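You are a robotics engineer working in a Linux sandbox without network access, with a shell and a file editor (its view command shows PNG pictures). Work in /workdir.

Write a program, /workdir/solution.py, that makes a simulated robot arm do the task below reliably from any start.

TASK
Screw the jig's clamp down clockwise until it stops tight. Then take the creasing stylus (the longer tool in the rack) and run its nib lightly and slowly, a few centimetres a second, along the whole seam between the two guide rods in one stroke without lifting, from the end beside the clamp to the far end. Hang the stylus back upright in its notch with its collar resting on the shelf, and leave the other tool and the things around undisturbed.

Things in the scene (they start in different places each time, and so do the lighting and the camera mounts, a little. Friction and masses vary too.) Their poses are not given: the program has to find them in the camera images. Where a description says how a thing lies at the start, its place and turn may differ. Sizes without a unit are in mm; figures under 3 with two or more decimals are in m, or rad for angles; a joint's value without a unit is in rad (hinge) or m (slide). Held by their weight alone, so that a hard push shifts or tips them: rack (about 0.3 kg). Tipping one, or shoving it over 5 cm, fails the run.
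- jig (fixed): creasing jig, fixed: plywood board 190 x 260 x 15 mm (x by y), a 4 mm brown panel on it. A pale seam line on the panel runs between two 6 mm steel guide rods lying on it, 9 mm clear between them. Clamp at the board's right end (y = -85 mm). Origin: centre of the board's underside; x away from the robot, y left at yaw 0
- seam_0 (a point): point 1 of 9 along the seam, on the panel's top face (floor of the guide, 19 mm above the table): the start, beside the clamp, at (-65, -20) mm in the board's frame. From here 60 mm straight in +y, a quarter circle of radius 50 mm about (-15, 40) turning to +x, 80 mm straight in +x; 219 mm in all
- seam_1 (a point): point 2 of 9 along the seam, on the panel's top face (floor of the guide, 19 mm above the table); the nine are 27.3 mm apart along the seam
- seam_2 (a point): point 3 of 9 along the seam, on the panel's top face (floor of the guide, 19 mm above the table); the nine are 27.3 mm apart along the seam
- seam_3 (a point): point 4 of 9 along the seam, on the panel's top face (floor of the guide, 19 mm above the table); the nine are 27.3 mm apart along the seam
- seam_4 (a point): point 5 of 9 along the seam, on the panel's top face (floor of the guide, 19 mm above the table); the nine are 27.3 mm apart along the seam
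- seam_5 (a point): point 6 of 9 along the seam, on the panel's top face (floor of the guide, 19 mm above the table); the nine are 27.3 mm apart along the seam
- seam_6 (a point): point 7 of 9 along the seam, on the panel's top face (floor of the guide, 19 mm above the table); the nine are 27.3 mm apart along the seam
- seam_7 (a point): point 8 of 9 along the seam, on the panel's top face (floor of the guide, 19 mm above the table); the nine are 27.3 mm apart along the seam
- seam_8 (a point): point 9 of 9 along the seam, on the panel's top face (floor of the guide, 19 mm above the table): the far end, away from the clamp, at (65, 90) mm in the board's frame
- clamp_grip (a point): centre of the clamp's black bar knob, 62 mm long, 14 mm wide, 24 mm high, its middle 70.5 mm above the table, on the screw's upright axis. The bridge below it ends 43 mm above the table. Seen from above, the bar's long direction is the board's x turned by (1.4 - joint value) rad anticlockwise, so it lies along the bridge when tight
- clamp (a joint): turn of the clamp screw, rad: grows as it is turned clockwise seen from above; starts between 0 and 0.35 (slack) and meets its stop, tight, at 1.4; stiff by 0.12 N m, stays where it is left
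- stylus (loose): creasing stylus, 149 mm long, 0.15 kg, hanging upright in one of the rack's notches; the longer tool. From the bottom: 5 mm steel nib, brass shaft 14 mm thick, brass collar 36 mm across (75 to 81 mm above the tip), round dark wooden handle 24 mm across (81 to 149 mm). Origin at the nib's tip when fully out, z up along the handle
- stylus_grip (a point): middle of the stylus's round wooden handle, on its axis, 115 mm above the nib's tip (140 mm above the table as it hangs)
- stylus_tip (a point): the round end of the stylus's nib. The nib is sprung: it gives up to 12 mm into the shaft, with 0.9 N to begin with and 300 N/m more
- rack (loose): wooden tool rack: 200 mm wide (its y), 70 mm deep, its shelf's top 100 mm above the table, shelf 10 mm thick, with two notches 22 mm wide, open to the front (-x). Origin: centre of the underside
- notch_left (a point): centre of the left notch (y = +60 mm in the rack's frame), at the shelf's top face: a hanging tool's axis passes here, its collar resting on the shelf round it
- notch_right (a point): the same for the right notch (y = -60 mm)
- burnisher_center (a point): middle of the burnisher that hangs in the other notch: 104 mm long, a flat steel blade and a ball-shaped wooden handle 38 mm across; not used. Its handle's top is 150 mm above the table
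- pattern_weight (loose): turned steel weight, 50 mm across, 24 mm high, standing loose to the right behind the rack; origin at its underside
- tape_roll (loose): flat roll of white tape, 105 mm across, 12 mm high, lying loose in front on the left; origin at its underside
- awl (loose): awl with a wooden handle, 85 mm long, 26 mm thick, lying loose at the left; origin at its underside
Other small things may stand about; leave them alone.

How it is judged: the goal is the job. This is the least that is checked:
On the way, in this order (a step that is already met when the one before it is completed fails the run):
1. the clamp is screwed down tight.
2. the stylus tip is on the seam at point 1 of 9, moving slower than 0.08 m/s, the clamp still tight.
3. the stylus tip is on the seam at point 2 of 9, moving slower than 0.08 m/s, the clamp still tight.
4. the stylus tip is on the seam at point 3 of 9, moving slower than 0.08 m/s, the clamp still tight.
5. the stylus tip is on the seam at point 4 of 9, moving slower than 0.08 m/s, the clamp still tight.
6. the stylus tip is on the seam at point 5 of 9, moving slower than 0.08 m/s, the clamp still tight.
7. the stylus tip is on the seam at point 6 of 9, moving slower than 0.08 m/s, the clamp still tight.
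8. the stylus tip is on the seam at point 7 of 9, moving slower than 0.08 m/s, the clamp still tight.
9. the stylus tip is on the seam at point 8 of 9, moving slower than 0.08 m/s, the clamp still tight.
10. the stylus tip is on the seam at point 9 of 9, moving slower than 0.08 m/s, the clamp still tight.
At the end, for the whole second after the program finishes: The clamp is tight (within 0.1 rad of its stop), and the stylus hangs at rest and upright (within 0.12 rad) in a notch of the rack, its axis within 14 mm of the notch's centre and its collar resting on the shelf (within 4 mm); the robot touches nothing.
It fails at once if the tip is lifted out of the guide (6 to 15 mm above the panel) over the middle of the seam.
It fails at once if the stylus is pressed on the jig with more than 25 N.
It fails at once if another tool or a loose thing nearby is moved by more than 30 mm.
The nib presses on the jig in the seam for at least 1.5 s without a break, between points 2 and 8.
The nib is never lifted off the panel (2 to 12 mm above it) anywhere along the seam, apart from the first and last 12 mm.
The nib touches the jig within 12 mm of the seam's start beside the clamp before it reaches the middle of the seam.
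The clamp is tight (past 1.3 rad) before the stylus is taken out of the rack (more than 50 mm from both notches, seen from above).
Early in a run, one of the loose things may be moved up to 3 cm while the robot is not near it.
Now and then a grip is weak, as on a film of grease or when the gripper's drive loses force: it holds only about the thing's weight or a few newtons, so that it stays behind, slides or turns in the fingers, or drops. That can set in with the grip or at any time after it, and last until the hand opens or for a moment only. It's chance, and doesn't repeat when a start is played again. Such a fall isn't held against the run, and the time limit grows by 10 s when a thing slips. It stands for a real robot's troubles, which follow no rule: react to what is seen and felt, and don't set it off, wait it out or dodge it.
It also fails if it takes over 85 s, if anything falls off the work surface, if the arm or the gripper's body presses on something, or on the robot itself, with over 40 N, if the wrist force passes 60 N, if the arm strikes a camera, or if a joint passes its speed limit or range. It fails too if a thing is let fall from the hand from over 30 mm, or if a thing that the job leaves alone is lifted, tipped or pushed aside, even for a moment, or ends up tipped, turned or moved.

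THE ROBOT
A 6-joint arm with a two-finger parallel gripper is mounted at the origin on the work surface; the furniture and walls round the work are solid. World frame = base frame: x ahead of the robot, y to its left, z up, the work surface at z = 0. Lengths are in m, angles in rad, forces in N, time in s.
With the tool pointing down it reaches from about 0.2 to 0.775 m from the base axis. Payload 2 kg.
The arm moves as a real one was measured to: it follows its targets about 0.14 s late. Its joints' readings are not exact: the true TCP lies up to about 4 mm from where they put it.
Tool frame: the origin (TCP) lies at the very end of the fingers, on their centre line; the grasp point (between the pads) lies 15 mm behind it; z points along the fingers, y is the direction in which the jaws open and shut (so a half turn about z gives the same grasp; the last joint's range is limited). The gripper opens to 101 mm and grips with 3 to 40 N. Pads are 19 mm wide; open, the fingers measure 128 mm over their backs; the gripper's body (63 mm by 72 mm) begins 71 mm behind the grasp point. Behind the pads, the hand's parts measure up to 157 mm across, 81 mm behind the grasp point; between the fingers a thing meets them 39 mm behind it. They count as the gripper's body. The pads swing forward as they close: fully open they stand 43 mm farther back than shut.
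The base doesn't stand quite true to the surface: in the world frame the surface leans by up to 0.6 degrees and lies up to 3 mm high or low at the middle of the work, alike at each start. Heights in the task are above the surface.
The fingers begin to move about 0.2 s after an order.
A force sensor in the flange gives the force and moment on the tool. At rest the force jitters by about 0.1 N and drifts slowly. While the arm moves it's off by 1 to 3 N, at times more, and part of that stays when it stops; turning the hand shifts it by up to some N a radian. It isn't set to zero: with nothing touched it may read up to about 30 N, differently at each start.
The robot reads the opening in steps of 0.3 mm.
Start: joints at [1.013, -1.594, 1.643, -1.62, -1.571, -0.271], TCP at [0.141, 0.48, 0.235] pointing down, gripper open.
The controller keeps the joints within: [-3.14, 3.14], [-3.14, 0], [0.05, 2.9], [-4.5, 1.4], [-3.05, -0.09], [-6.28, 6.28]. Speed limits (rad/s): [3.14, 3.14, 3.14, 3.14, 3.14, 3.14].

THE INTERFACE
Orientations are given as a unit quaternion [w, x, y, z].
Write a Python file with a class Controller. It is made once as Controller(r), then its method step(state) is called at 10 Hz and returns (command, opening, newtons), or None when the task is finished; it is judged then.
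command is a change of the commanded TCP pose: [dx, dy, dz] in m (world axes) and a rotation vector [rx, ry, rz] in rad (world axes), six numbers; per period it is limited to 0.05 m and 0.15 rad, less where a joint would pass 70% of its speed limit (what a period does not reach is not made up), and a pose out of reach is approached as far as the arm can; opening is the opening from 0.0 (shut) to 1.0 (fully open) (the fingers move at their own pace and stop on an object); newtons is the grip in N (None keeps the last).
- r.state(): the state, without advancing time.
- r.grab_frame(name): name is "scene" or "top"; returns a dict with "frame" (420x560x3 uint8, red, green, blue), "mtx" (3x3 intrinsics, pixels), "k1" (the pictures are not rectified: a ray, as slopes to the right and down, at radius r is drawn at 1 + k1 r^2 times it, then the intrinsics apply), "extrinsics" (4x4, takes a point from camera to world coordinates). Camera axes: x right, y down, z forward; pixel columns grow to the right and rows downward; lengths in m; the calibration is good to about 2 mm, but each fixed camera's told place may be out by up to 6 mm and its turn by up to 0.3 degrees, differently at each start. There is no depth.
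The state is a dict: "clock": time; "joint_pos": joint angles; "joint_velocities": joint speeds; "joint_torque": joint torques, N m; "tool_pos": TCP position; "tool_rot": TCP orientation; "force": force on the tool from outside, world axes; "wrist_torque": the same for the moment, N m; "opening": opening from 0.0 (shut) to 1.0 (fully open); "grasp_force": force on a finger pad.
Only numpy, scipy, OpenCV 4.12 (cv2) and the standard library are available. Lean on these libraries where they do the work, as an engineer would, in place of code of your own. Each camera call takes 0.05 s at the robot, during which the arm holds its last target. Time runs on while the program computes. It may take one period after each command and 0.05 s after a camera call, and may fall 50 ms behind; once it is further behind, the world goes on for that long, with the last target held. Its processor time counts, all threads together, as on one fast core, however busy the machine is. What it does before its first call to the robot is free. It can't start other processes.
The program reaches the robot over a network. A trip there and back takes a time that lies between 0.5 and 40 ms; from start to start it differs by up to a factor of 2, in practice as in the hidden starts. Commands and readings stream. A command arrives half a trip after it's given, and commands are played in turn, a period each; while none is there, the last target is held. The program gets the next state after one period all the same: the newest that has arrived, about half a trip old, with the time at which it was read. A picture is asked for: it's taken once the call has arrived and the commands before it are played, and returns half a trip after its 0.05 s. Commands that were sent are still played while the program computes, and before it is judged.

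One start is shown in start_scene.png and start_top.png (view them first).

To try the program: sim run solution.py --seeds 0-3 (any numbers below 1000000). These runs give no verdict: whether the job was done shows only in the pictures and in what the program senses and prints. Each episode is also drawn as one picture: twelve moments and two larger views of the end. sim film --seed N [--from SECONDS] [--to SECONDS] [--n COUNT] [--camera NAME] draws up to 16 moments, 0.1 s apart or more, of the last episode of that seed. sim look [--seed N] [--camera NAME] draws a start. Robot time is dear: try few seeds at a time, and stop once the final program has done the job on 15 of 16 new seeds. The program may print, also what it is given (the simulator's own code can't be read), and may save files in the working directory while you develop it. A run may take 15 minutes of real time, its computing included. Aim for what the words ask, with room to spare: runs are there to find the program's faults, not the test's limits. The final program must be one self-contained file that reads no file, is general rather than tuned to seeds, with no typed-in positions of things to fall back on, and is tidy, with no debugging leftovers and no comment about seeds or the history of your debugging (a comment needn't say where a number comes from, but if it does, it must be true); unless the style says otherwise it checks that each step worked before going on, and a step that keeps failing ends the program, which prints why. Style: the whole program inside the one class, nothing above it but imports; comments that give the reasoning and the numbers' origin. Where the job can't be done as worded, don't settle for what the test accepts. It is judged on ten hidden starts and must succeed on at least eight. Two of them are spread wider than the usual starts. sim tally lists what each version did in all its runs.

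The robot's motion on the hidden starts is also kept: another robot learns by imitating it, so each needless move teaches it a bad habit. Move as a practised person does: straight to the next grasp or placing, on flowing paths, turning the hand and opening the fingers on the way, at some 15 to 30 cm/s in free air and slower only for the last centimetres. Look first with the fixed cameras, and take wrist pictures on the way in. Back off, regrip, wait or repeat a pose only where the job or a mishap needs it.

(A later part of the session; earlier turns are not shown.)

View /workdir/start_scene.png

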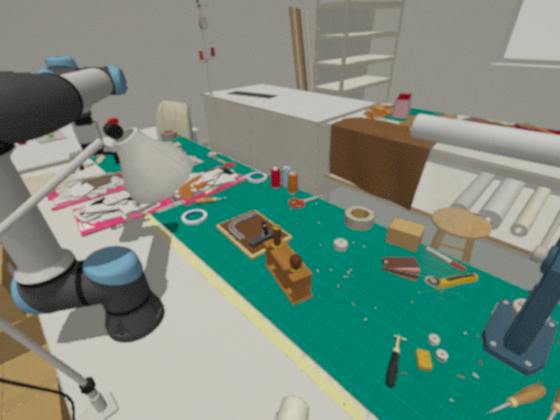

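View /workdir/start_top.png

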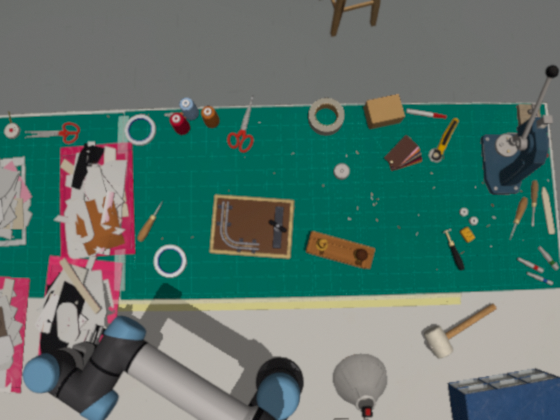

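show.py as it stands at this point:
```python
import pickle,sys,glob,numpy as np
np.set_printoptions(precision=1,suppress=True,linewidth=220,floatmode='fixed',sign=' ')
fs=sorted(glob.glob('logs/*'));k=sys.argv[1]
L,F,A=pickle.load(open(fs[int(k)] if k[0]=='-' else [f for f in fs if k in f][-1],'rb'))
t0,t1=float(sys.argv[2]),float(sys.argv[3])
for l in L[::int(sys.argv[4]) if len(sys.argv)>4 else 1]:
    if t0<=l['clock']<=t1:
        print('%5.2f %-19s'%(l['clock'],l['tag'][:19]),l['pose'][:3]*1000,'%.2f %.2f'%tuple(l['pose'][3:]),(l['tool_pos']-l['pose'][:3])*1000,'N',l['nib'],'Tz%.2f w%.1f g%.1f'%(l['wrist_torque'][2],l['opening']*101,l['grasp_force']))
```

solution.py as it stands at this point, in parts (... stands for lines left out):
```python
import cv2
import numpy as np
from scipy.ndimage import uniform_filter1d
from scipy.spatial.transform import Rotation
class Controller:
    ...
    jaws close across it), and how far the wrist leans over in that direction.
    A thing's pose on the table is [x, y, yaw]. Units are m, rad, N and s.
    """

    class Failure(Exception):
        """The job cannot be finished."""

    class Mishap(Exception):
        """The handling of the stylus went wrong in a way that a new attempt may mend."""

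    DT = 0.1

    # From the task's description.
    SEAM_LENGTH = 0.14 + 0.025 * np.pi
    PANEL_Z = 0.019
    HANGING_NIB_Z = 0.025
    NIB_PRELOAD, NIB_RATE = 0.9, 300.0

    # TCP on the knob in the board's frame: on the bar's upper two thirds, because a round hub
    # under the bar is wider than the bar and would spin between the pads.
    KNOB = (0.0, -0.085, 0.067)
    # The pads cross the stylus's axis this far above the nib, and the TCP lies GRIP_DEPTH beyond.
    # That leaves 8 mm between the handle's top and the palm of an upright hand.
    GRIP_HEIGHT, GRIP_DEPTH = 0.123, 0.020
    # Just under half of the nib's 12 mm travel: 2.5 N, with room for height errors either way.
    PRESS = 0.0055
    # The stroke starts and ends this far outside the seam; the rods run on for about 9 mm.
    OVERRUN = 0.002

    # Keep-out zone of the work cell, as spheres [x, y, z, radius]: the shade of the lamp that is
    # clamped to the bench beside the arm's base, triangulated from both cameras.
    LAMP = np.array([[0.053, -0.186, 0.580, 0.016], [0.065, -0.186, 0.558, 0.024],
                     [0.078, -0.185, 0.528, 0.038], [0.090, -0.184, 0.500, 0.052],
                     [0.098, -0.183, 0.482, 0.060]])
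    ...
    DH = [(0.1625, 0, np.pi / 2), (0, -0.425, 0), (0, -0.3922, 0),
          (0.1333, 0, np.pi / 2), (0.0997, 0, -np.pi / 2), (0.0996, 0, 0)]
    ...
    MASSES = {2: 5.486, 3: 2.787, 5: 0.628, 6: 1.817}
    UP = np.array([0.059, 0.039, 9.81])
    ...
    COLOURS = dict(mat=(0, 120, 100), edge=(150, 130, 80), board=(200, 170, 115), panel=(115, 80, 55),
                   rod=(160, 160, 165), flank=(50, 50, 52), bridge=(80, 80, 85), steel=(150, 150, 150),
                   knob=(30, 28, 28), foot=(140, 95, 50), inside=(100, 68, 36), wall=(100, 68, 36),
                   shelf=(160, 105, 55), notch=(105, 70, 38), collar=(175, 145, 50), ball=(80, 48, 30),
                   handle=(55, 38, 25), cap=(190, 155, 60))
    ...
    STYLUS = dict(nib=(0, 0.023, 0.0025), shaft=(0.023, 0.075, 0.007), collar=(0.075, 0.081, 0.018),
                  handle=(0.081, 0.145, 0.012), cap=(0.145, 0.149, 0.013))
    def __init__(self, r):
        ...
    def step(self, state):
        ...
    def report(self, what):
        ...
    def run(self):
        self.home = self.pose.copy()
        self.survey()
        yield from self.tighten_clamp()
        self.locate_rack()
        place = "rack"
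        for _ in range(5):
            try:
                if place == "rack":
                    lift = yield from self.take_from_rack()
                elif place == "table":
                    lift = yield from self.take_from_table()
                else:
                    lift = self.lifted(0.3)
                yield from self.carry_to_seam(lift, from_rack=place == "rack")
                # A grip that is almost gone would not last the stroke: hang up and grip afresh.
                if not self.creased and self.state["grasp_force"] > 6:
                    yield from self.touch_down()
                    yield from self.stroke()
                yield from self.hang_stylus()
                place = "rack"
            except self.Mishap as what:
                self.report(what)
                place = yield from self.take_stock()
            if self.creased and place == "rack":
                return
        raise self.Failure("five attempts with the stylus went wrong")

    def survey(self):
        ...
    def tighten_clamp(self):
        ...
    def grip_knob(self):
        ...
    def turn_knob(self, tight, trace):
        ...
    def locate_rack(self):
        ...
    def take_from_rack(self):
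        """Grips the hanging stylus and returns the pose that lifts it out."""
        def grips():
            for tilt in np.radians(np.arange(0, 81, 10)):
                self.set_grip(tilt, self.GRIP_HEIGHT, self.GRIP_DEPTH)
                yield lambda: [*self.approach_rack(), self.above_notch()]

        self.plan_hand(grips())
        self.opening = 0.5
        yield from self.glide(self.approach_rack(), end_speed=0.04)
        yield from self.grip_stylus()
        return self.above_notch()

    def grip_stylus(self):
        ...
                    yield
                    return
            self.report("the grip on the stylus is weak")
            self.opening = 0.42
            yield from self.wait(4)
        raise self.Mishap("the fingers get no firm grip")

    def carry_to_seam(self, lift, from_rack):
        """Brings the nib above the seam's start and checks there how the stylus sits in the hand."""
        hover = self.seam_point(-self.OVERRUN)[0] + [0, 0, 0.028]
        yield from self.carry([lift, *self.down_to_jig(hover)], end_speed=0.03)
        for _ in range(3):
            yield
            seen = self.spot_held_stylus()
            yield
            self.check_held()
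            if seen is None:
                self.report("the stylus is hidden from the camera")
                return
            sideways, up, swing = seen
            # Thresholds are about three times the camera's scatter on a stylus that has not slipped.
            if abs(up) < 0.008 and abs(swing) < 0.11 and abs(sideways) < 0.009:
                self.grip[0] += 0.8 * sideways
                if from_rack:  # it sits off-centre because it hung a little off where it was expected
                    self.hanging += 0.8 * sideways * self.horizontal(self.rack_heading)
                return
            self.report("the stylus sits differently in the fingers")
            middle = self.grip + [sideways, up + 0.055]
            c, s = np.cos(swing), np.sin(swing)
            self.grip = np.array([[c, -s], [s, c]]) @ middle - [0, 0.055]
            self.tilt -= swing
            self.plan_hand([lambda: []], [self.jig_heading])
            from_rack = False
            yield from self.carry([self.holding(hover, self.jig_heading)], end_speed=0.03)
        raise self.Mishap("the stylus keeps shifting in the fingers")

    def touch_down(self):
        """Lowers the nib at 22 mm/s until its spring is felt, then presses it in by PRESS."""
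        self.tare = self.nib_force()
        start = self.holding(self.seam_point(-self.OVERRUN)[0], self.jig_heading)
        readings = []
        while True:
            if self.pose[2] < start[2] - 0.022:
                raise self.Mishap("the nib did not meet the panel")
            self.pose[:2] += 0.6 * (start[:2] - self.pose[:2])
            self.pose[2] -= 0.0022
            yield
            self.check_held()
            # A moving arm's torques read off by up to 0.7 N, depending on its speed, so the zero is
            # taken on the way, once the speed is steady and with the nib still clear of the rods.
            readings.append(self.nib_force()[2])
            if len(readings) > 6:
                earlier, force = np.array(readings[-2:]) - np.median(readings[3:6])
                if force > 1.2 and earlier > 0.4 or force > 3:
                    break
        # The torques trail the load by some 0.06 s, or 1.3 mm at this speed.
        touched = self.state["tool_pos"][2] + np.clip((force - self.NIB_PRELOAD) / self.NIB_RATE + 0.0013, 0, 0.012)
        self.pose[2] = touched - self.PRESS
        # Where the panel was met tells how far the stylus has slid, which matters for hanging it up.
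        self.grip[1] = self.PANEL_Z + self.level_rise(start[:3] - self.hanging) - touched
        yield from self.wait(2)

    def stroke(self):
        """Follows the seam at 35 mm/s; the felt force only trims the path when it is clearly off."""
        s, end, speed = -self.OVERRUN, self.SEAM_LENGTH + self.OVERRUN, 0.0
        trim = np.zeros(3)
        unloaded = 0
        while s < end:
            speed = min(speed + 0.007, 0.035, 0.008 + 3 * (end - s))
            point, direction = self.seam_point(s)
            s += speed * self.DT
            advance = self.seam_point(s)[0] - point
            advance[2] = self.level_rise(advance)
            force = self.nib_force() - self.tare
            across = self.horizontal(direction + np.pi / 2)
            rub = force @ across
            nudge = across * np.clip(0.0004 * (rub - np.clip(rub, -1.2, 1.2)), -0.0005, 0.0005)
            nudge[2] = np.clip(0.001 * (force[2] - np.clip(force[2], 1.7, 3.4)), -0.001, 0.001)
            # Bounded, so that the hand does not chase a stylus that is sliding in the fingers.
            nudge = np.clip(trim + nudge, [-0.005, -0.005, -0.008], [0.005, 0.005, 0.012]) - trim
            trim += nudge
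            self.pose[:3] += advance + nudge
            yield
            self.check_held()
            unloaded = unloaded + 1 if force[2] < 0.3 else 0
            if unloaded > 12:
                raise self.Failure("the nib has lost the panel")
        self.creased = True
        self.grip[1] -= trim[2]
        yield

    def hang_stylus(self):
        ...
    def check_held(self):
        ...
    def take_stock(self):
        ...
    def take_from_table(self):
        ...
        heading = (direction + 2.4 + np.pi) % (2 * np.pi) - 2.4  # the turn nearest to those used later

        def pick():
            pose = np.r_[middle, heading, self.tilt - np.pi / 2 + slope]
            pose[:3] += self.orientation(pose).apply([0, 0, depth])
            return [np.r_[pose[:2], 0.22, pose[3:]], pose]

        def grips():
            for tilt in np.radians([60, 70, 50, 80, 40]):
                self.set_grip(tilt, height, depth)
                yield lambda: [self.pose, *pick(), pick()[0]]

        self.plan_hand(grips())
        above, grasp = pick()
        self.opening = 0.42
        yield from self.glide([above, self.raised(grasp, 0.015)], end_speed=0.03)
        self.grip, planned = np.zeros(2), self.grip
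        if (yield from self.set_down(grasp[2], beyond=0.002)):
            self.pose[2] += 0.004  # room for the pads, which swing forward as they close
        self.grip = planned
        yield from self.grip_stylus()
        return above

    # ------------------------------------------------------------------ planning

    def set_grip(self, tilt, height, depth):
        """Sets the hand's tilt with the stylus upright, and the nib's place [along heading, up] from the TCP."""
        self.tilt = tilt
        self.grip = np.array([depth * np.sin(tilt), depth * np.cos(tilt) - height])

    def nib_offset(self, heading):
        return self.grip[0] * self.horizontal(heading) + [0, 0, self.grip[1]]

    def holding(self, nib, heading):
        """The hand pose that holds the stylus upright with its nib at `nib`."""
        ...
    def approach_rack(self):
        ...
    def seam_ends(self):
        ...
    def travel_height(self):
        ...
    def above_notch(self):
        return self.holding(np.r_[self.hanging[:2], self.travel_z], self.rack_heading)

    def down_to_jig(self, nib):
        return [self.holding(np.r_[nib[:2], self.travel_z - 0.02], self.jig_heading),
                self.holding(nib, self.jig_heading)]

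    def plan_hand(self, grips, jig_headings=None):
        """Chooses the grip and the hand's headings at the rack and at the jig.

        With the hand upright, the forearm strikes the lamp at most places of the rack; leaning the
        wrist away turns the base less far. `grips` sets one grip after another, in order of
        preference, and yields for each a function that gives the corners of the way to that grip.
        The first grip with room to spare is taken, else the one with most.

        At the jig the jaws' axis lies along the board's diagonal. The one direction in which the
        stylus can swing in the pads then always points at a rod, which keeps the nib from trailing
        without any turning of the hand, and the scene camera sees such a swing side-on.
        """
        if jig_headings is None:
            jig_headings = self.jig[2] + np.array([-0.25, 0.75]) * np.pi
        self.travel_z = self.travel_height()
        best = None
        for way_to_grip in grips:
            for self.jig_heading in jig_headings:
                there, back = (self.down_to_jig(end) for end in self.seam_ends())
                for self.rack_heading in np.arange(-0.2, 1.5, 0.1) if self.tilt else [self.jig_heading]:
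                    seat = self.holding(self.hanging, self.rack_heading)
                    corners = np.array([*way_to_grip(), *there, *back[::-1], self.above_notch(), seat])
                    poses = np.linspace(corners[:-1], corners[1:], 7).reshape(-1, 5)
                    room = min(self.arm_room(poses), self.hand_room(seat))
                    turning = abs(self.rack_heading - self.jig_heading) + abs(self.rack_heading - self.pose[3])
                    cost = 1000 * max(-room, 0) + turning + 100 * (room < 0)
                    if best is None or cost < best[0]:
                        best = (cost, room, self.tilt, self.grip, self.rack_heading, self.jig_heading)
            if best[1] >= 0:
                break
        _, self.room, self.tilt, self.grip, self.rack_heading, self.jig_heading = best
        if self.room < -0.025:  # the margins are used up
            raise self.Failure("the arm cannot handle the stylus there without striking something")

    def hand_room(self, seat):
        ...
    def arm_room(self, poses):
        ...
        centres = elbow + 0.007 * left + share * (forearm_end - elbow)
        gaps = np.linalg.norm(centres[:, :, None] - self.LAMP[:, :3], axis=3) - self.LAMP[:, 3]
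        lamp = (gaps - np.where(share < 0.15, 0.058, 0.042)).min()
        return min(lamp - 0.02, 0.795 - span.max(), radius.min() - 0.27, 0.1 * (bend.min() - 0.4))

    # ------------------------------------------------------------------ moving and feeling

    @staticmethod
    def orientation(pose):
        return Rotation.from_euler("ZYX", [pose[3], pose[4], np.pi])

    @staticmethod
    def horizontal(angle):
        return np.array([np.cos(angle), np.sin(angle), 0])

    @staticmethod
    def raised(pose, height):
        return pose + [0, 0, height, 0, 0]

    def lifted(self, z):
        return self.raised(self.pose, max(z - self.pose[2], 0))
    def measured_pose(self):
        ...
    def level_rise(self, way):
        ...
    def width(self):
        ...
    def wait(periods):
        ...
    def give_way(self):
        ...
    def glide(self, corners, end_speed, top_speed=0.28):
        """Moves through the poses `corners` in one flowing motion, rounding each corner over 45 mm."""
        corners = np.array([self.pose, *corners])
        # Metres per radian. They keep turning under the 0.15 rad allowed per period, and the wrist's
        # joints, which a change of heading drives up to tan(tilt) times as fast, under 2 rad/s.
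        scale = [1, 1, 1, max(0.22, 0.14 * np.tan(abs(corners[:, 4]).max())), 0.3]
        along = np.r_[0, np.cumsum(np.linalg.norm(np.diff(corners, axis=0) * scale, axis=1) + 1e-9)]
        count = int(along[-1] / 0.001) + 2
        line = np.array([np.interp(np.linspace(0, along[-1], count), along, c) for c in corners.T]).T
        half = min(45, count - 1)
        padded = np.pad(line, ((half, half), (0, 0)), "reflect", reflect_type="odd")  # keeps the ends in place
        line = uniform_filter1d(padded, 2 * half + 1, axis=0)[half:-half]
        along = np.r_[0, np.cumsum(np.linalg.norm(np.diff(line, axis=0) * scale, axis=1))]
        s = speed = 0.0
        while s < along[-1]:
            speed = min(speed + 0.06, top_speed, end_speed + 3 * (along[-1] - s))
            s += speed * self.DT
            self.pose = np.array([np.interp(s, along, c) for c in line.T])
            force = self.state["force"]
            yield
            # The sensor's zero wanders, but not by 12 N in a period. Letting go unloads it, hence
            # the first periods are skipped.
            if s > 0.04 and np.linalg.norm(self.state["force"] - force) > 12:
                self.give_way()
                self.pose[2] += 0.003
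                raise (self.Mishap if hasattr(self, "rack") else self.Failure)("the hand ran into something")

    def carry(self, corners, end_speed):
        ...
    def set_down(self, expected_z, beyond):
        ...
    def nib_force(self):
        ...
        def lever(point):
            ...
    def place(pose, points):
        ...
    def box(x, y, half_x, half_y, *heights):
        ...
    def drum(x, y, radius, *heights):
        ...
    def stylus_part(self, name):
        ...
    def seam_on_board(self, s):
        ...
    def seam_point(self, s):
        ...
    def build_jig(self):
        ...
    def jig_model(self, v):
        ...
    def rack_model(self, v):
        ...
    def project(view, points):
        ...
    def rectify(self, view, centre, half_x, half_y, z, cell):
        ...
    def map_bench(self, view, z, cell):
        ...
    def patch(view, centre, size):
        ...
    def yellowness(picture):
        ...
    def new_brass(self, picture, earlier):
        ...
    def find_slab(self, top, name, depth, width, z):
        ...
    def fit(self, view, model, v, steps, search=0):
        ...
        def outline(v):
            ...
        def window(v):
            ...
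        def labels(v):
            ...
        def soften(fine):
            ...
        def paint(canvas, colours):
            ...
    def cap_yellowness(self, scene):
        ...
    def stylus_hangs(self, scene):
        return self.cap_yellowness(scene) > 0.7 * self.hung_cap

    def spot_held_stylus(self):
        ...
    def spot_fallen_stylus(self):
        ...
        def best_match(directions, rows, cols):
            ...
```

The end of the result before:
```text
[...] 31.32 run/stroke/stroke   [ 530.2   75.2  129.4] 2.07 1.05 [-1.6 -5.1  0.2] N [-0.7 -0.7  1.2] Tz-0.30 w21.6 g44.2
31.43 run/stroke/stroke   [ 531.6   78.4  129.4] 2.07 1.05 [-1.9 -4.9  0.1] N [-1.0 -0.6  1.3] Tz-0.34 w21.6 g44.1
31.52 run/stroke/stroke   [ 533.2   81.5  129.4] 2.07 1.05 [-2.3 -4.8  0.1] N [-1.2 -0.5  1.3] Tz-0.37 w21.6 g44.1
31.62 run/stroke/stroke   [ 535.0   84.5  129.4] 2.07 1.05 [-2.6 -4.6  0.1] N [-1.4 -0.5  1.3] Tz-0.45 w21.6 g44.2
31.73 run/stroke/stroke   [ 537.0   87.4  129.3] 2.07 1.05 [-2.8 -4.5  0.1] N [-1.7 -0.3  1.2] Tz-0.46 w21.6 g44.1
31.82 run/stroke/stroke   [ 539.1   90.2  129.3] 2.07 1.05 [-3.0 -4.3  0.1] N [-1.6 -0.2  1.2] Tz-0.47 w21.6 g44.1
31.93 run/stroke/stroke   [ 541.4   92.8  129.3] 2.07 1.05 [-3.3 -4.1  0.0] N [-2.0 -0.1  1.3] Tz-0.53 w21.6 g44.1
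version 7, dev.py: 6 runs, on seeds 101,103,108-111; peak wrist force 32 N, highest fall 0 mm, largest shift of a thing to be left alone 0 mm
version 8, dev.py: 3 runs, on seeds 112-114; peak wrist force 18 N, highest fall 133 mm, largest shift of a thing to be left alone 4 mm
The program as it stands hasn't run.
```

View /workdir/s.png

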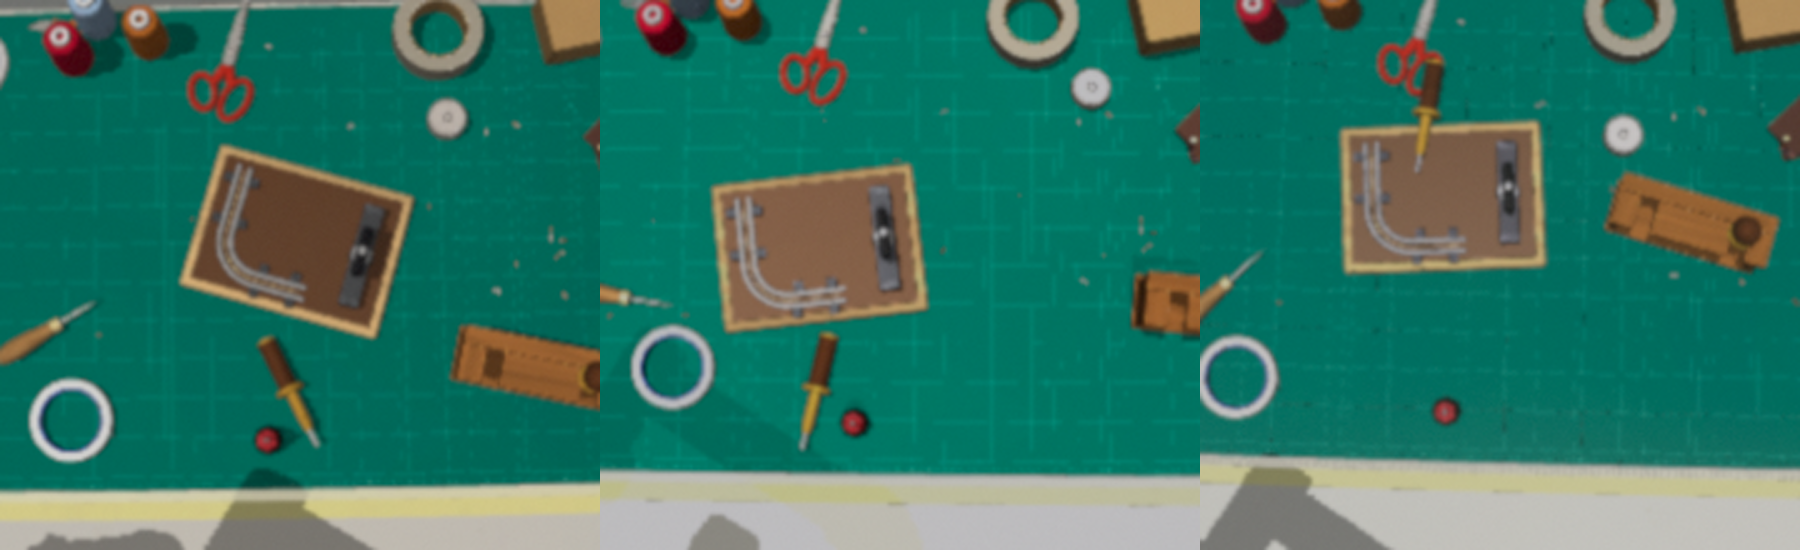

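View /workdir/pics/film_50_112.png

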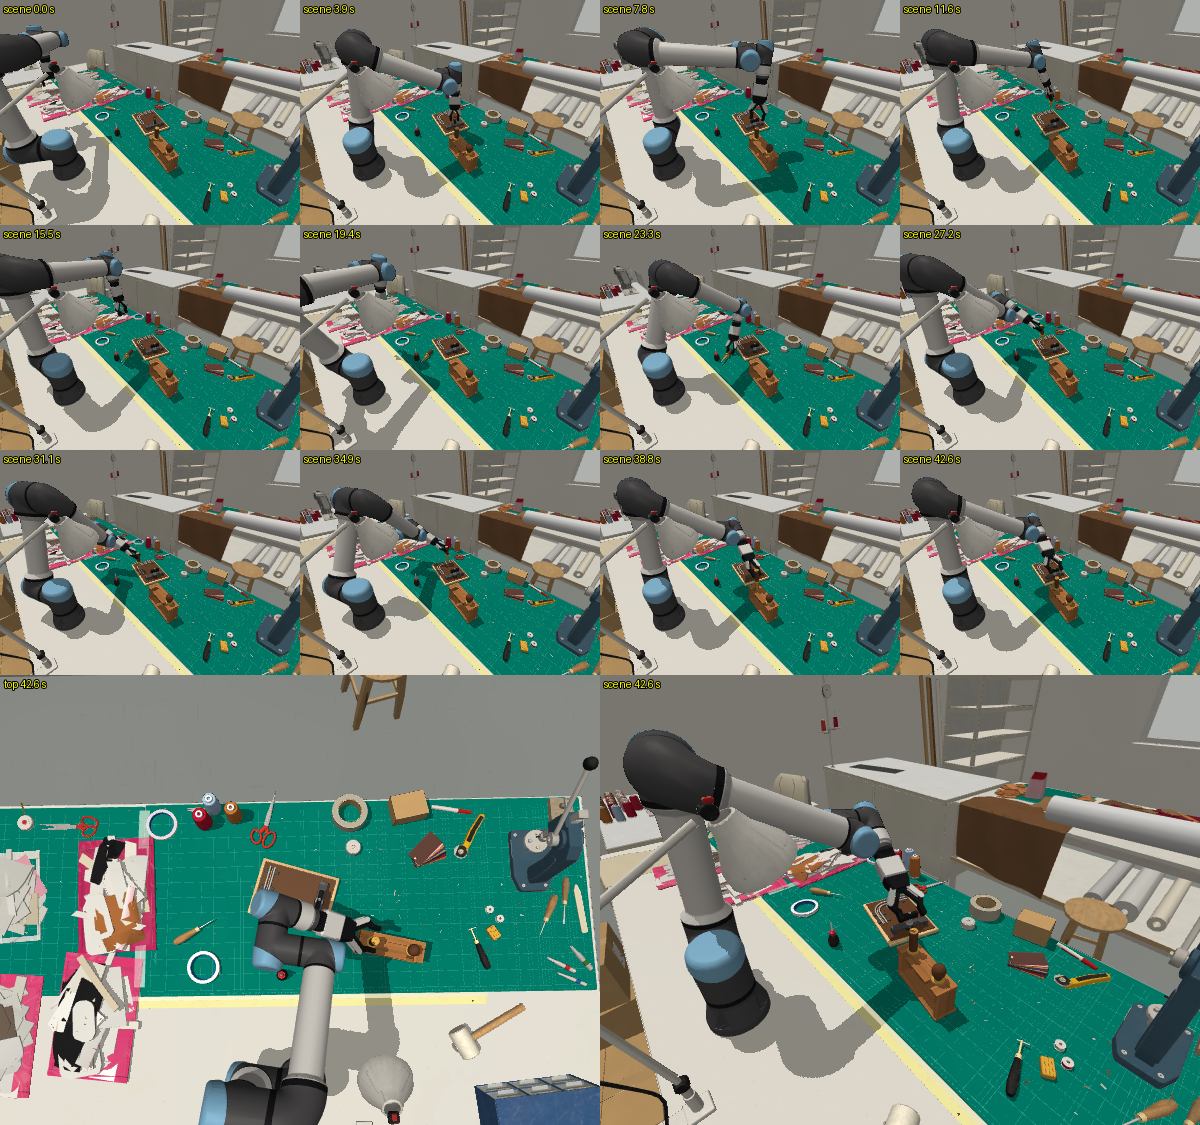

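```bash
cd /workdir; mv logs/* old; python3 - <<'E'
s=open('solution.py').read()
def rep(a,b):
    global s
    assert s.count(a)==1,a
    s=s.replace(a,b)
rep("class Mishap(Exception):","class Mishap(Failure):")
rep('raise (self.Mishap if hasattr(self, "rack") else self.Failure)("the hand ran into something")','raise self.Mishap("the hand ran into something")')
rep("lift = self.lifted(0.3)","lift = self.lifted(self.travel_z - self.grip[1])")
rep('''                yield from self.carry_to_seam(lift, from_rack=place == "rack")
                # A grip that is almost gone would not last the stroke: hang up and grip afresh.
                if not self.creased and self.state["grasp_force"] > 6:
''','''                yield from self.carry_to_seam(lift, place)
                # A grip that is almost gone is not trusted with the stroke: hang up and grip afresh.
                if not self.creased and self.grip_will_last():
''')
rep('''        def grips():
            for tilt in np.radians(np.arange(0, 81, 10)):
                self.set_grip(tilt, self.GRIP_HEIGHT, self.GRIP_DEPTH)
                yield lambda: [*self.approach_rack(), self.above_notch()]

        self.plan_hand(grips())
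''','''        self.plan_hand(self.grips(range(0, 81, 10), self.GRIP_HEIGHT, self.GRIP_DEPTH),
                       lambda: [*self.approach_rack(), self.above_notch()])
''')
rep('''        def grips():
            for tilt in np.radians([60, 70, 50, 80, 40]):
                self.set_grip(tilt, height, depth)
                yield lambda: [self.pose, *pick(), pick()[0]]

        self.plan_hand(grips())
''','''        self.plan_hand(self.grips([60, 70, 50, 80, 40], height, depth), lambda: [self.pose, *pick(), pick()[0]])
''')
rep('''    def set_grip(self, tilt, height, depth):
        """Sets the hand's tilt with the stylus upright, and the nib's place [along heading, up] from the TCP."""
        self.tilt = tilt
        self.grip = np.array([depth * np.sin(tilt), depth * np.cos(tilt) - height])
''','''    @staticmethod
    def grips(degrees, height, depth):
        """Pairs of the hand's tilt, stylus upright, and the nib's place [along heading, up] from the TCP."""
        return [(tilt, np.array([depth * np.sin(tilt), depth * np.cos(tilt) - height])) for tilt in np.radians(degrees)]
''')
rep("def plan_hand(self, grips, jig_headings=None):","def plan_hand(self, grips, way_to_grip, jig_headings=None):")
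rep('''`grips` sets one grip after another, in order of
        preference, and yields for each a function that gives the corners of the way to that grip.
        The first grip with room to spare is taken, else the one with most.''','''Of `grips`, the first with room to spare on the whole
        route is taken, else the one with most; way_to_grip() gives the route's first corners.''')
rep("for way_to_grip in grips:","for self.tilt, self.grip in grips:")
a=s.index("    def carry_to_seam");b=s.index("    def touch_down")
s=s[:a]+'''    def carry_to_seam(self, lift, taken_from):
        """Brings the nib above the seam's start and checks there how the stylus sits in the hand."""
        hover = self.seam_point(-self.OVERRUN)[0] + [0, 0, 0.028]
        yield from self.carry([lift, *self.down_to_jig(hover)], end_speed=0.03)
        for look in range(3):
            yield
            seen = self.spot_held_stylus()
            yield
            self.check_held()
            if seen is None:
                self.report("the stylus is hidden from the camera; going by feel")
                return
            # On a stylus that has not slipped, `up` scatters by 2.5 mm and `swing` by 0.03 rad.
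            sideways, up, swing = seen
            if look or taken_from != "table":
                up, swing = up * (abs(up) > 0.008), swing * (abs(swing) > 0.07)
            if not look and taken_from == "rack":
                # Off-centre between the pads means that it hung that far from where it was expected.
                off_centre = sideways + swing * (self.GRIP_HEIGHT - 0.055)
                self.hanging += off_centre * self.horizontal(self.rack_heading)
            c, s = np.cos(swing), np.sin(swing)
            self.grip = np.array([[c, -s], [s, c]]) @ (self.grip + [sideways, up + 0.055]) - [0, 0.055]
            self.tilt -= swing
            if not up and not swing and abs(sideways) < 0.009:
                return  # so small a shift is made up on the way down
            self.report("the stylus sits differently in the fingers")
            self.plan_hand([(self.tilt, self.grip)], lambda: [], [self.jig_heading])
            yield from self.carry([self.holding(hover, self.jig_heading)], end_speed=0.03)
        raise self.Mishap("the stylus keeps shifting in the fingers")

    def grip_will_last(self):
        """Whether the pads still press, and cross the handle at least 6 mm below its top."""
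        return self.state["grasp_force"] > 6 and self.GRIP_DEPTH * np.cos(self.tilt) - self.grip[1] < 0.143

'''+s[b:]
a=s.index("        # The torques trail the load");b=s.index("    def stroke")
s=s[:a]+'''        # The torques trail the load by some 0.06 s, or 1.3 mm at this speed.
        self.pose[2] = self.state["tool_pos"][2] + 0.0013 + min(force - self.PRESS, 2) / self.NIB_RATE
        # At rest they are exact enough to tell the guide's floor from a rod's flank, which pushes
        # the nib aside. Nib and arm together yield about 1 mm per N that way.
        across = self.horizontal(self.jig[2])
        for _ in range(6):
            yield from self.wait(3)
            self.check_held()
            force = self.nib_force() - self.tare
            rub, excess = force @ across, force[2] - self.PRESS
            if abs(rub) < 0.7 and abs(excess) < 1.0:
                break
            self.pose[:3] += across * np.clip(0.001 * rub, -0.002, 0.002)
            self.pose[2] += np.clip(excess / self.NIB_RATE, -0.003, 0.003)
        else:
            if force[2] < 0.7:
                raise self.Mishap("the nib does not bear on the panel")
        # Where the panel was met tells how far the stylus has slid, which matters for hanging it up.
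        sunk = max(force[2] - self.NIB_PRELOAD, 0) / self.NIB_RATE
        self.grip[1] = self.PANEL_Z + self.level_rise(start[:3] - self.hanging) - sunk - self.pose[2]

'''+s[b:]
rep("then presses it in by PRESS.","and settles it in the guide.")
rep('''    # Just under half of the nib's 12 mm travel: 2.5 N, with room for height errors either way.
    PRESS = 0.0055''','''    # This load takes up 5 mm of the nib's 12 mm travel, leaving room for height errors either way.
    PRESS = 2.4''')
rep("np.clip(force[2], 1.7, 3.4)","np.clip(force[2], self.PRESS - 0.8, self.PRESS + 0.9)")
rep("> 0.7 * self.hung_cap","> 0.75 * self.hung_cap  # an empty notch gives half at most")
rep("            nudge = across * np.clip","            # The dead bands are a little wider than the error of the torques at this speed.\n            nudge = across * np.clip")
open('solution.py','w').write(s)
E
cat > inj.py <<'E'
Dev=Controller
class Controller(Dev):
    done=False;kd=False
    def survey(s):
        super().survey();s.k=int(s.jig_top[0]*1e4)%100
        d=np.array([.018,-.022,.1]);s.rack_top=s.rack_top+d;s.rack_scene=s.rack_scene+d
    def turn_knob(s,t,tr):
        if not s.kd:s.kd=True;s.newtons=3;s.opening=.2
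        return (yield from super().turn_knob(t,tr))
    def carry_to_seam(s,lift,p):
        if not s.done:
            s.done=True;s.opening=.3;yield;yield
            for k,_ in enumerate(s.carry([lift,*s.down_to_jig(s.seam_point(0)[0]+[0,0,.03])],.03)):
                if k==3:s.opening=0
                yield
        yield from super().carry_to_seam(lift,p)
        s.grip[0]+=.006
E
cat solution.py wrap.py inj.py > dev.py; sim run dev.py --seeds 115-117 | grep -v drawn
```

```text
seed 115: ran (36.45 s, 0.35 s of it while the program computed)
  peaks (forces smoothed over 0.04 s; joint_speed as a share of its limit): {'wrist_N': 10.59, 'joint_speed': 0.66}
  printed:
    1799215573_5483.pk [0.548 0.137 0.191 1.067] [ 0.394 -0.319 -0.043] -0.06
    4.1 s: the knob slipped in the fingers.
    7.6 s: the rack has been moved.
    plan t7.6 tilt 60 rack 1.30 jig 2.55 room -3 knob-top [3.826 0.334]
    12.7 s: the stylus has left the fingers.
    cap 0.18/0.20
    plan t13.2 tilt 60 rack 1.30 jig 2.55 room -3 knob-top [3.826 0.334]
    held [-1.869  2.711  0.025]
    contact tip z 12.7 [-0.065  0.248  1.999] tare [ 0.6   -0.239 -1.802] g 36.3
    end off [-3.015 -0.185 -7.496] Fz 1.9..2.8 side 2.2
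    set down True -0.6
    cap 0.21/0.20
    0.4:0/101 3.7:6/15 3.8:27/13 3.9:3/14 5.7:8/16 5.8:21/14 7.6:27/13 7.8:0/31 11.7:36/22 12.1:0/30 14.8:36/22 34.2:0/33
seed 116: ran (33.84 s, 0.25 s of it while the program computed)
  peaks (forces smoothed over 0.04 s; joint_speed as a share of its limit): {'wrist_N': 18.74, 'joint_speed': 0.32}
  printed:
    1799215573_5415.pk [0.542 0.05  0.267 1.187] [ 0.579 -0.324  0.019] 0.06
    4.8 s: the knob slipped in the fingers.
    9.6 s: the rack has been moved.
    plan t9.6 tilt 20 rack 0.50 jig -0.52 room 1 knob-top [ 4.455 -5.79 ]
    13.2 s: the stylus has left the fingers.
    cap 0.20/0.20
    plan t13.7 tilt 20 rack 0.50 jig -0.52 room 1 knob-top [ 4.455 -5.79 ]
    held [ 0.468 -1.992  0.05 ]
    contact tip z 16.8 [-0.175 -0.253  1.41 ] tare [ 0.033 -0.014 -1.682] g 35.9
    end off [ 7.317  0.043 -3.336] Fz 2.1..2.4 side 2.1
    set down True 2.9
    cap 0.21/0.20
    0.5:0/101 4.0:6/20 4.5:31/13 4.6:3/16 6.4:7/17 7.6:20/16 9.2:23/13 9.6:28/13 9.7:0/18 12.2:36/23 12.6:0/30 15.3:36/23 31.6:0/33
seed 117: ran (35.78 s, 0.19 s of it while the program computed)
  peaks (forces smoothed over 0.04 s; joint_speed as a share of its limit): {'wrist_N': 17.08, 'joint_speed': 0.32}
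  printed:
    1799215573_5323.pk [ 0.532  0.116 -0.086  1.25 ] [ 0.628 -0.27  -0.055] -0.06
    5.0 s: the knob slipped in the fingers.
    8.7 s: the rack has been moved.
    plan t8.7 tilt 30 rack 0.60 jig 2.27 room 1 knob-top [ 6.226 -5.328]
    13.0 s: the stylus has left the fingers.
    cap 0.19/0.18
    plan t13.5 tilt 30 rack 0.70 jig 2.27 room 15 knob-top [ 6.226 -5.328]
    held [-0.979 -1.533  0.025]
    contact tip z 13.3 [-0.038  0.2    2.351] tare [ 0.302 -0.113 -1.809] g 36.4
    end off [-1.566  1.822 -6.912] Fz 2.2..2.7 side 2.4
    set down True -1.8
    cap 0.18/0.18
    0.4:0/101 3.6:6/27 4.7:30/13 4.8:3/16 6.6:8/16 6.7:22/15 8.7:27/13 8.9:0/18 12.0:36/23 12.4:0/30 15.0:37/23 33.5:0/33
3 run
```

```bash
cd /workdir; python3 - <<'E'
import pickle,glob,numpy as np
np.set_printoptions(precision=2,suppress=True,linewidth=200)
L=pickle.load(open(glob.glob('logs/*_5483.pk')[0],'rb'))[0]
for l in L:
    if abs(l['joint_velocities']).max()>1.2:print(round(l['clock'],1),l['tag'],l['pose'],l['joint_pos'],l['joint_velocities'])
E
python3 show.py _5415 19 22.6; python3 show.py _5415 30 32
```

```text
10.3 run/take_from/glide [ 0.39 -0.32  0.22  1.17  0.93] [-0.4  -1.48  1.84 -1.85 -2.43 -1.46] [-0.19 -0.21  0.72 -1.26 -0.51 -1.03]
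10.4 run/take_from/glide [ 0.38 -0.34  0.23  1.22  0.97] [-0.42 -1.5   1.91 -1.99 -2.48 -1.57] [-0.24 -0.17  0.76 -1.55 -0.45 -1.21]
10.6 run/take_from/glide [ 0.37 -0.36  0.22  1.27  1.02] [-0.45 -1.51  1.99 -2.16 -2.52 -1.7 ] [-0.27 -0.07  0.78 -1.89 -0.35 -1.38]
10.7 run/take_from/glide [ 0.37 -0.37  0.2   1.3   1.04] [-0.47 -1.51  2.07 -2.36 -2.55 -1.84] [-0.26  0.17  0.77 -2.07 -0.22 -1.29]
10.8 run/take_from/glide [ 0.37 -0.37  0.18  1.3   1.05] [-0.5  -1.48  2.14 -2.55 -2.56 -1.95] [-0.16  0.38  0.58 -1.63 -0.09 -0.76]
19.06 run/touch_dow       [ 477.6   12.7  133.6] -0.52 0.35 [-0.0 -0.0  3.0] N [-0.0  0.0 -1.5] Tz-0.01 w22.8 g35.7
19.16 run/touch_dow       [ 477.6   12.7  131.4] -0.52 0.35 [-0.0 -0.0  3.0] N [ 0.0  0.0 -1.6] Tz0.00 w22.8 g35.7
19.26 run/touch_dow       [ 477.6   12.7  129.2] -0.52 0.35 [-0.0  0.0  3.0] N [ 0.0 -0.0 -1.6] Tz-0.01 w22.8 g35.7
19.36 run/touch_dow       [ 477.6   12.7  127.0] -0.52 0.35 [-0.0 -0.0  3.0] N [ 0.0 -0.0 -1.6] Tz-0.00 w22.8 g35.7
19.46 run/touch_dow       [ 477.6   12.7  124.8] -0.52 0.35 [-0.0  0.0  3.0] N [ 0.0  0.0 -1.5] Tz-0.00 w22.8 g35.7
19.56 run/touch_dow       [ 477.6   12.7  122.6] -0.52 0.35 [ 0.2  0.0  3.1] N [ 1.7  0.3 -0.2] Tz-0.12 w22.8 g35.9
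19.66 run/touch_dow       [ 477.6   12.7  120.4] -0.52 0.35 [ 0.4  0.0  3.2] N [ 2.2  0.3  0.1] Tz-0.15 w22.8 g35.9
19.76 run/touch_dow/wait  [ 477.6   12.7  122.3] -0.52 0.35 [ 0.4  0.1 -0.5] N [ 2.8  0.7 -3.0] Tz-0.21 w22.8 g36.0
19.86 run/touch_dow/wait  [ 477.6   12.7  122.3] -0.52 0.35 [ 0.4  0.1 -0.3] N [ 2.7  0.8  0.7] Tz-0.22 w22.8 g36.0
19.96 run/touch_dow/wait  [ 477.6   12.7  122.3] -0.52 0.35 [ 0.5  0.1  0.0] N [ 2.7  0.9  0.5] Tz-0.23 w22.8 g36.0
20.06 run/touch_dow/wait  [ 479.5   13.2  121.5] -0.52 0.35 [-1.3 -0.4  0.9] N [ 2.4  0.6  1.4] Tz-0.22 w22.8 g36.0
20.16 run/touch_dow/wait  [ 479.5   13.2  121.5] -0.52 0.35 [-0.4 -0.2  0.4] N [ 1.6  0.1 -1.2] Tz-0.08 w22.8 g35.9
20.26 run/touch_dow/wait  [ 479.5   13.2  121.5] -0.52 0.35 [-0.0 -0.1  0.1] N [ 0.9 -0.1 -0.7] Tz-0.05 w22.8 g35.8
20.36 run/touch_dow/wait  [ 480.3   13.5  118.5] -0.52 0.35 [-0.6 -0.2  2.8] N [ 0.4 -0.3  2.4] Tz-0.01 w22.8 g35.8
20.46 run/touch_dow/wait  [ 480.3   13.5  118.5] -0.52 0.35 [-0.3 -0.1  1.1] N [ 0.1 -0.2 -1.6] Tz0.02 w22.8 g35.8
20.56 run/touch_dow/wait  [ 480.3   13.5  118.5] -0.52 0.35 [-0.1 -0.1  0.3] N [-0.1 -0.3 -0.3] Tz0.04 w22.8 g35.9
20.66 run/stroke/stroke   [ 480.1   14.1  118.3] -0.52 0.35 [ 0.1 -0.7  0.3] N [-0.2 -0.4  0.4] Tz0.04 w22.8 g35.9
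20.76 run/stroke/stroke   [ 479.8   15.5  118.3] -0.52 0.35 [ 0.4 -1.5  0.1] N [ 0.1 -0.6  0.3] Tz0.05 w22.8 g35.9
20.86 run/stroke/stroke   [ 479.2   17.5  118.3] -0.52 0.35 [ 0.7 -2.5  0.1] N [ 0.2 -0.6  0.4] Tz0.04 w22.8 g35.9
20.96 run/stroke/stroke   [ 478.5   20.2  118.3] -0.52 0.35 [ 1.0 -3.4  0.0] N [ 0.2 -0.7  0.4] Tz0.05 w22.8 g35.9
21.06 run/stroke/stroke   [ 477.6   23.6  118.2] -0.52 0.35 [ 1.2 -4.4  0.0] N [ 0.2 -0.7  0.5] Tz0.05 w22.8 g35.9
21.16 run/stroke/stroke   [ 476.6   27.0  118.2] -0.52 0.35 [ 1.3 -4.7  0.0] N [ 0.2 -0.7  0.6] Tz0.05 w22.8 g35.9
21.26 run/stroke/stroke   [ 475.7   30.3  118.2] -0.52 0.35 [ 1.4 -4.8  0.1] N [ 0.2 -0.6  0.6] Tz0.05 w22.8 g35.9
21.36 run/stroke/stroke   [ 474.8   33.7  118.2] -0.52 0.35 [ 1.4 -4.8  0.0] N [ 0.2 -0.6  0.6] Tz0.05 w22.8 g35.9
21.46 run/stroke/stroke   [ 473.9   37.1  118.2] -0.52 0.35 [ 1.4 -4.8  0.1] N [ 0.2 -0.6  0.6] Tz0.05 w22.8 g35.9
21.56 run/stroke/stroke   [ 472.9   40.5  118.2] -0.52 0.35 [ 1.4 -4.8  0.0] N [ 0.2 -0.6  0.6] Tz0.04 w22.8 g35.9
21.66 run/stroke/stroke   [ 472.0   43.9  118.2] -0.52 0.35 [ 1.4 -4.9  0.1] N [ 0.2 -0.6  0.6] Tz0.05 w22.8 g35.9
21.76 run/stroke/stroke   [ 471.1   47.2  118.2] -0.52 0.35 [ 1.4 -4.9  0.1] N [ 0.2 -0.6  0.6] Tz0.06 w22.8 g35.9
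21.86 run/stroke/stroke   [ 470.2   50.6  118.2] -0.52 0.35 [ 1.4 -4.9  0.1] N [ 0.2 -0.6  0.6] Tz0.04 w22.8 g35.9
21.96 run/stroke/stroke   [ 469.3   54.0  118.2] -0.52 0.35 [ 1.4 -4.8  0.1] N [ 0.2 -0.6  0.6] Tz0.06 w22.8 g35.9
22.06 run/stroke/stroke   [ 468.3   57.4  118.2] -0.52 0.35 [ 1.4 -4.8  0.1] N [ 0.2 -0.6  0.6] Tz0.04 w22.8 g35.9
22.16 run/stroke/stroke   [ 467.4   60.7  118.2] -0.52 0.35 [ 1.4 -4.8  0.0] N [ 0.2 -0.6  0.6] Tz0.06 w22.8 g35.9
22.26 run/stroke/stroke   [ 466.5   64.1  118.2] -0.52 0.35 [ 1.4 -4.8  0.1] N [ 0.2 -0.7  0.6] Tz0.06 w22.8 g35.9
22.36 run/stroke/stroke   [ 465.6   67.5  118.1] -0.52 0.35 [ 1.4 -4.8  0.1] N [ 0.2 -0.6  0.6] Tz0.06 w22.8 g35.9
22.46 run/stroke/stroke   [ 464.6   70.9  118.1] -0.52 0.35 [ 1.4 -4.8  0.1] N [ 0.2 -0.7  0.5] Tz0.06 w22.8 g35.9
22.56 run/stroke/stroke   [ 463.7   74.2  118.1] -0.52 0.35 [ 1.4 -4.8  0.0] N [ 0.2 -0.6  0.6] Tz0.04 w22.8 g35.9
30.06 run/hang_styl/carry [ 558.8 -253.8  176.7] 0.50 0.35 [  0.4   1.8  27.0] N [ 0.1 -1.5 -5.9] Tz0.02 w22.8 g35.7
30.16 run/hang_styl/carry [ 558.8 -253.8  164.6] 0.50 0.35 [  0.1   0.4  20.0] N [ 0.2 -1.1 -6.6] Tz-0.01 w22.8 g35.7
30.26 run/hang_styl/carry [ 558.8 -253.8  156.2] 0.50 0.35 [  0.0   0.1  14.2] N [ 0.1 -0.8 -5.5] Tz-0.00 w22.8 g35.7
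30.36 run/hang_styl/carry [ 558.8 -253.8  150.3] 0.50 0.35 [-0.1  0.1 10.0] N [ 0.1 -0.6 -4.5] Tz0.00 w22.8 g35.7
30.46 run/hang_styl/carry [ 558.8 -253.8  146.4] 0.50 0.35 [-0.1  0.1  6.7] N [ 0.1 -0.5 -3.9] Tz-0.01 w22.8 g35.7
30.56 run/hang_styl/set_d [ 558.8 -253.8  143.4] 0.50 0.35 [-0.1  0.1  4.8] N [ 0.0 -0.3 -2.8] Tz-0.01 w22.8 g35.7
30.66 run/hang_styl/set_d [ 558.8 -253.8  140.4] 0.50 0.35 [-0.1  0.1  4.2] N [ 0.0 -0.1 -1.9] Tz-0.00 w22.8 g35.7
30.76 run/hang_styl/set_d [ 558.8 -253.8  137.4] 0.50 0.35 [-0.0  0.1  4.1] N [ 0.0 -0.0 -1.7] Tz-0.01 w22.8 g35.7
30.86 run/hang_styl/set_d [ 558.8 -253.8  134.4] 0.50 0.35 [-0.0  0.1  4.1] N [ 0.0  0.0 -1.6] Tz-0.00 w22.8 g35.7
30.96 run/hang_styl/set_d [ 558.8 -253.8  131.4] 0.50 0.35 [-0.0  0.1  4.1] N [ 0.0 -0.0 -1.6] Tz-0.01 w22.8 g35.7
31.06 run/hang_styl/set_d [ 558.8 -253.8  129.4] 0.50 0.35 [-0.0  0.1  3.1] N [ 0.0 -0.1 -2.2] Tz0.01 w22.8 g35.7
31.16 run/hang_styl/set_d [ 558.8 -253.8  128.2] 0.50 0.35 [-0.1  0.1  2.0] N [ 0.1 -0.1 -2.4] Tz0.00 w22.8 g35.7
31.26 run/hang_styl/set_d [ 558.8 -253.8  127.2] 0.50 0.35 [ 0.1 -0.1  2.1] N [-1.1  1.7 12.2] Tz-0.30 w22.8 g37.0
31.36 run/hang_styl/wait  [ 558.8 -253.8  129.3] 0.50 0.35 [ 0.2 -0.2 -0.1] N [-1.7  2.0 15.1] Tz-0.35 w22.8 g37.3
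31.46 run/hang_styl/wait  [ 558.8 -253.8  129.3] 0.50 0.35 [ 0.1 -0.2  0.2] N [-0.4  0.0  4.4] Tz-0.03 w22.8 g36.2
31.56 run/hang_styl/wait  [ 558.8 -253.8  129.3] 0.50 0.35 [ 0.0  0.0 -0.1] N [-0.0 -0.0 -0.3] Tz-0.01 w33.0 g0.0
31.66 run/hang_styl/wait  [ 558.8 -253.8  129.3] 0.50 0.35 [ 0.0 -0.0 -0.0] N [-0.0  0.0  0.0] Tz-0.01 w45.8 g0.0
31.76 run/hang_styl/glide [ 558.8 -253.8  135.3] 0.50 0.35 [-0.1  0.0 -5.5] N [ 0.2 -0.8 -4.1] Tz-0.01 w50.3 g0.0
31.86 run/hang_styl/glide [ 558.8 -253.8  147.3] 0.50 0.35 [ -0.1   0.1 -13.3] N [ 0.1 -1.0 -5.4] Tz0.01 w50.6 g0.0
31.96 run/hang_styl/glide [ 558.8 -253.8  165.3] 0.50 0.35 [ -0.1   0.0 -21.6] N [ 0.1 -1.0 -5.6] Tz-0.00 w50.6 g0.0
```

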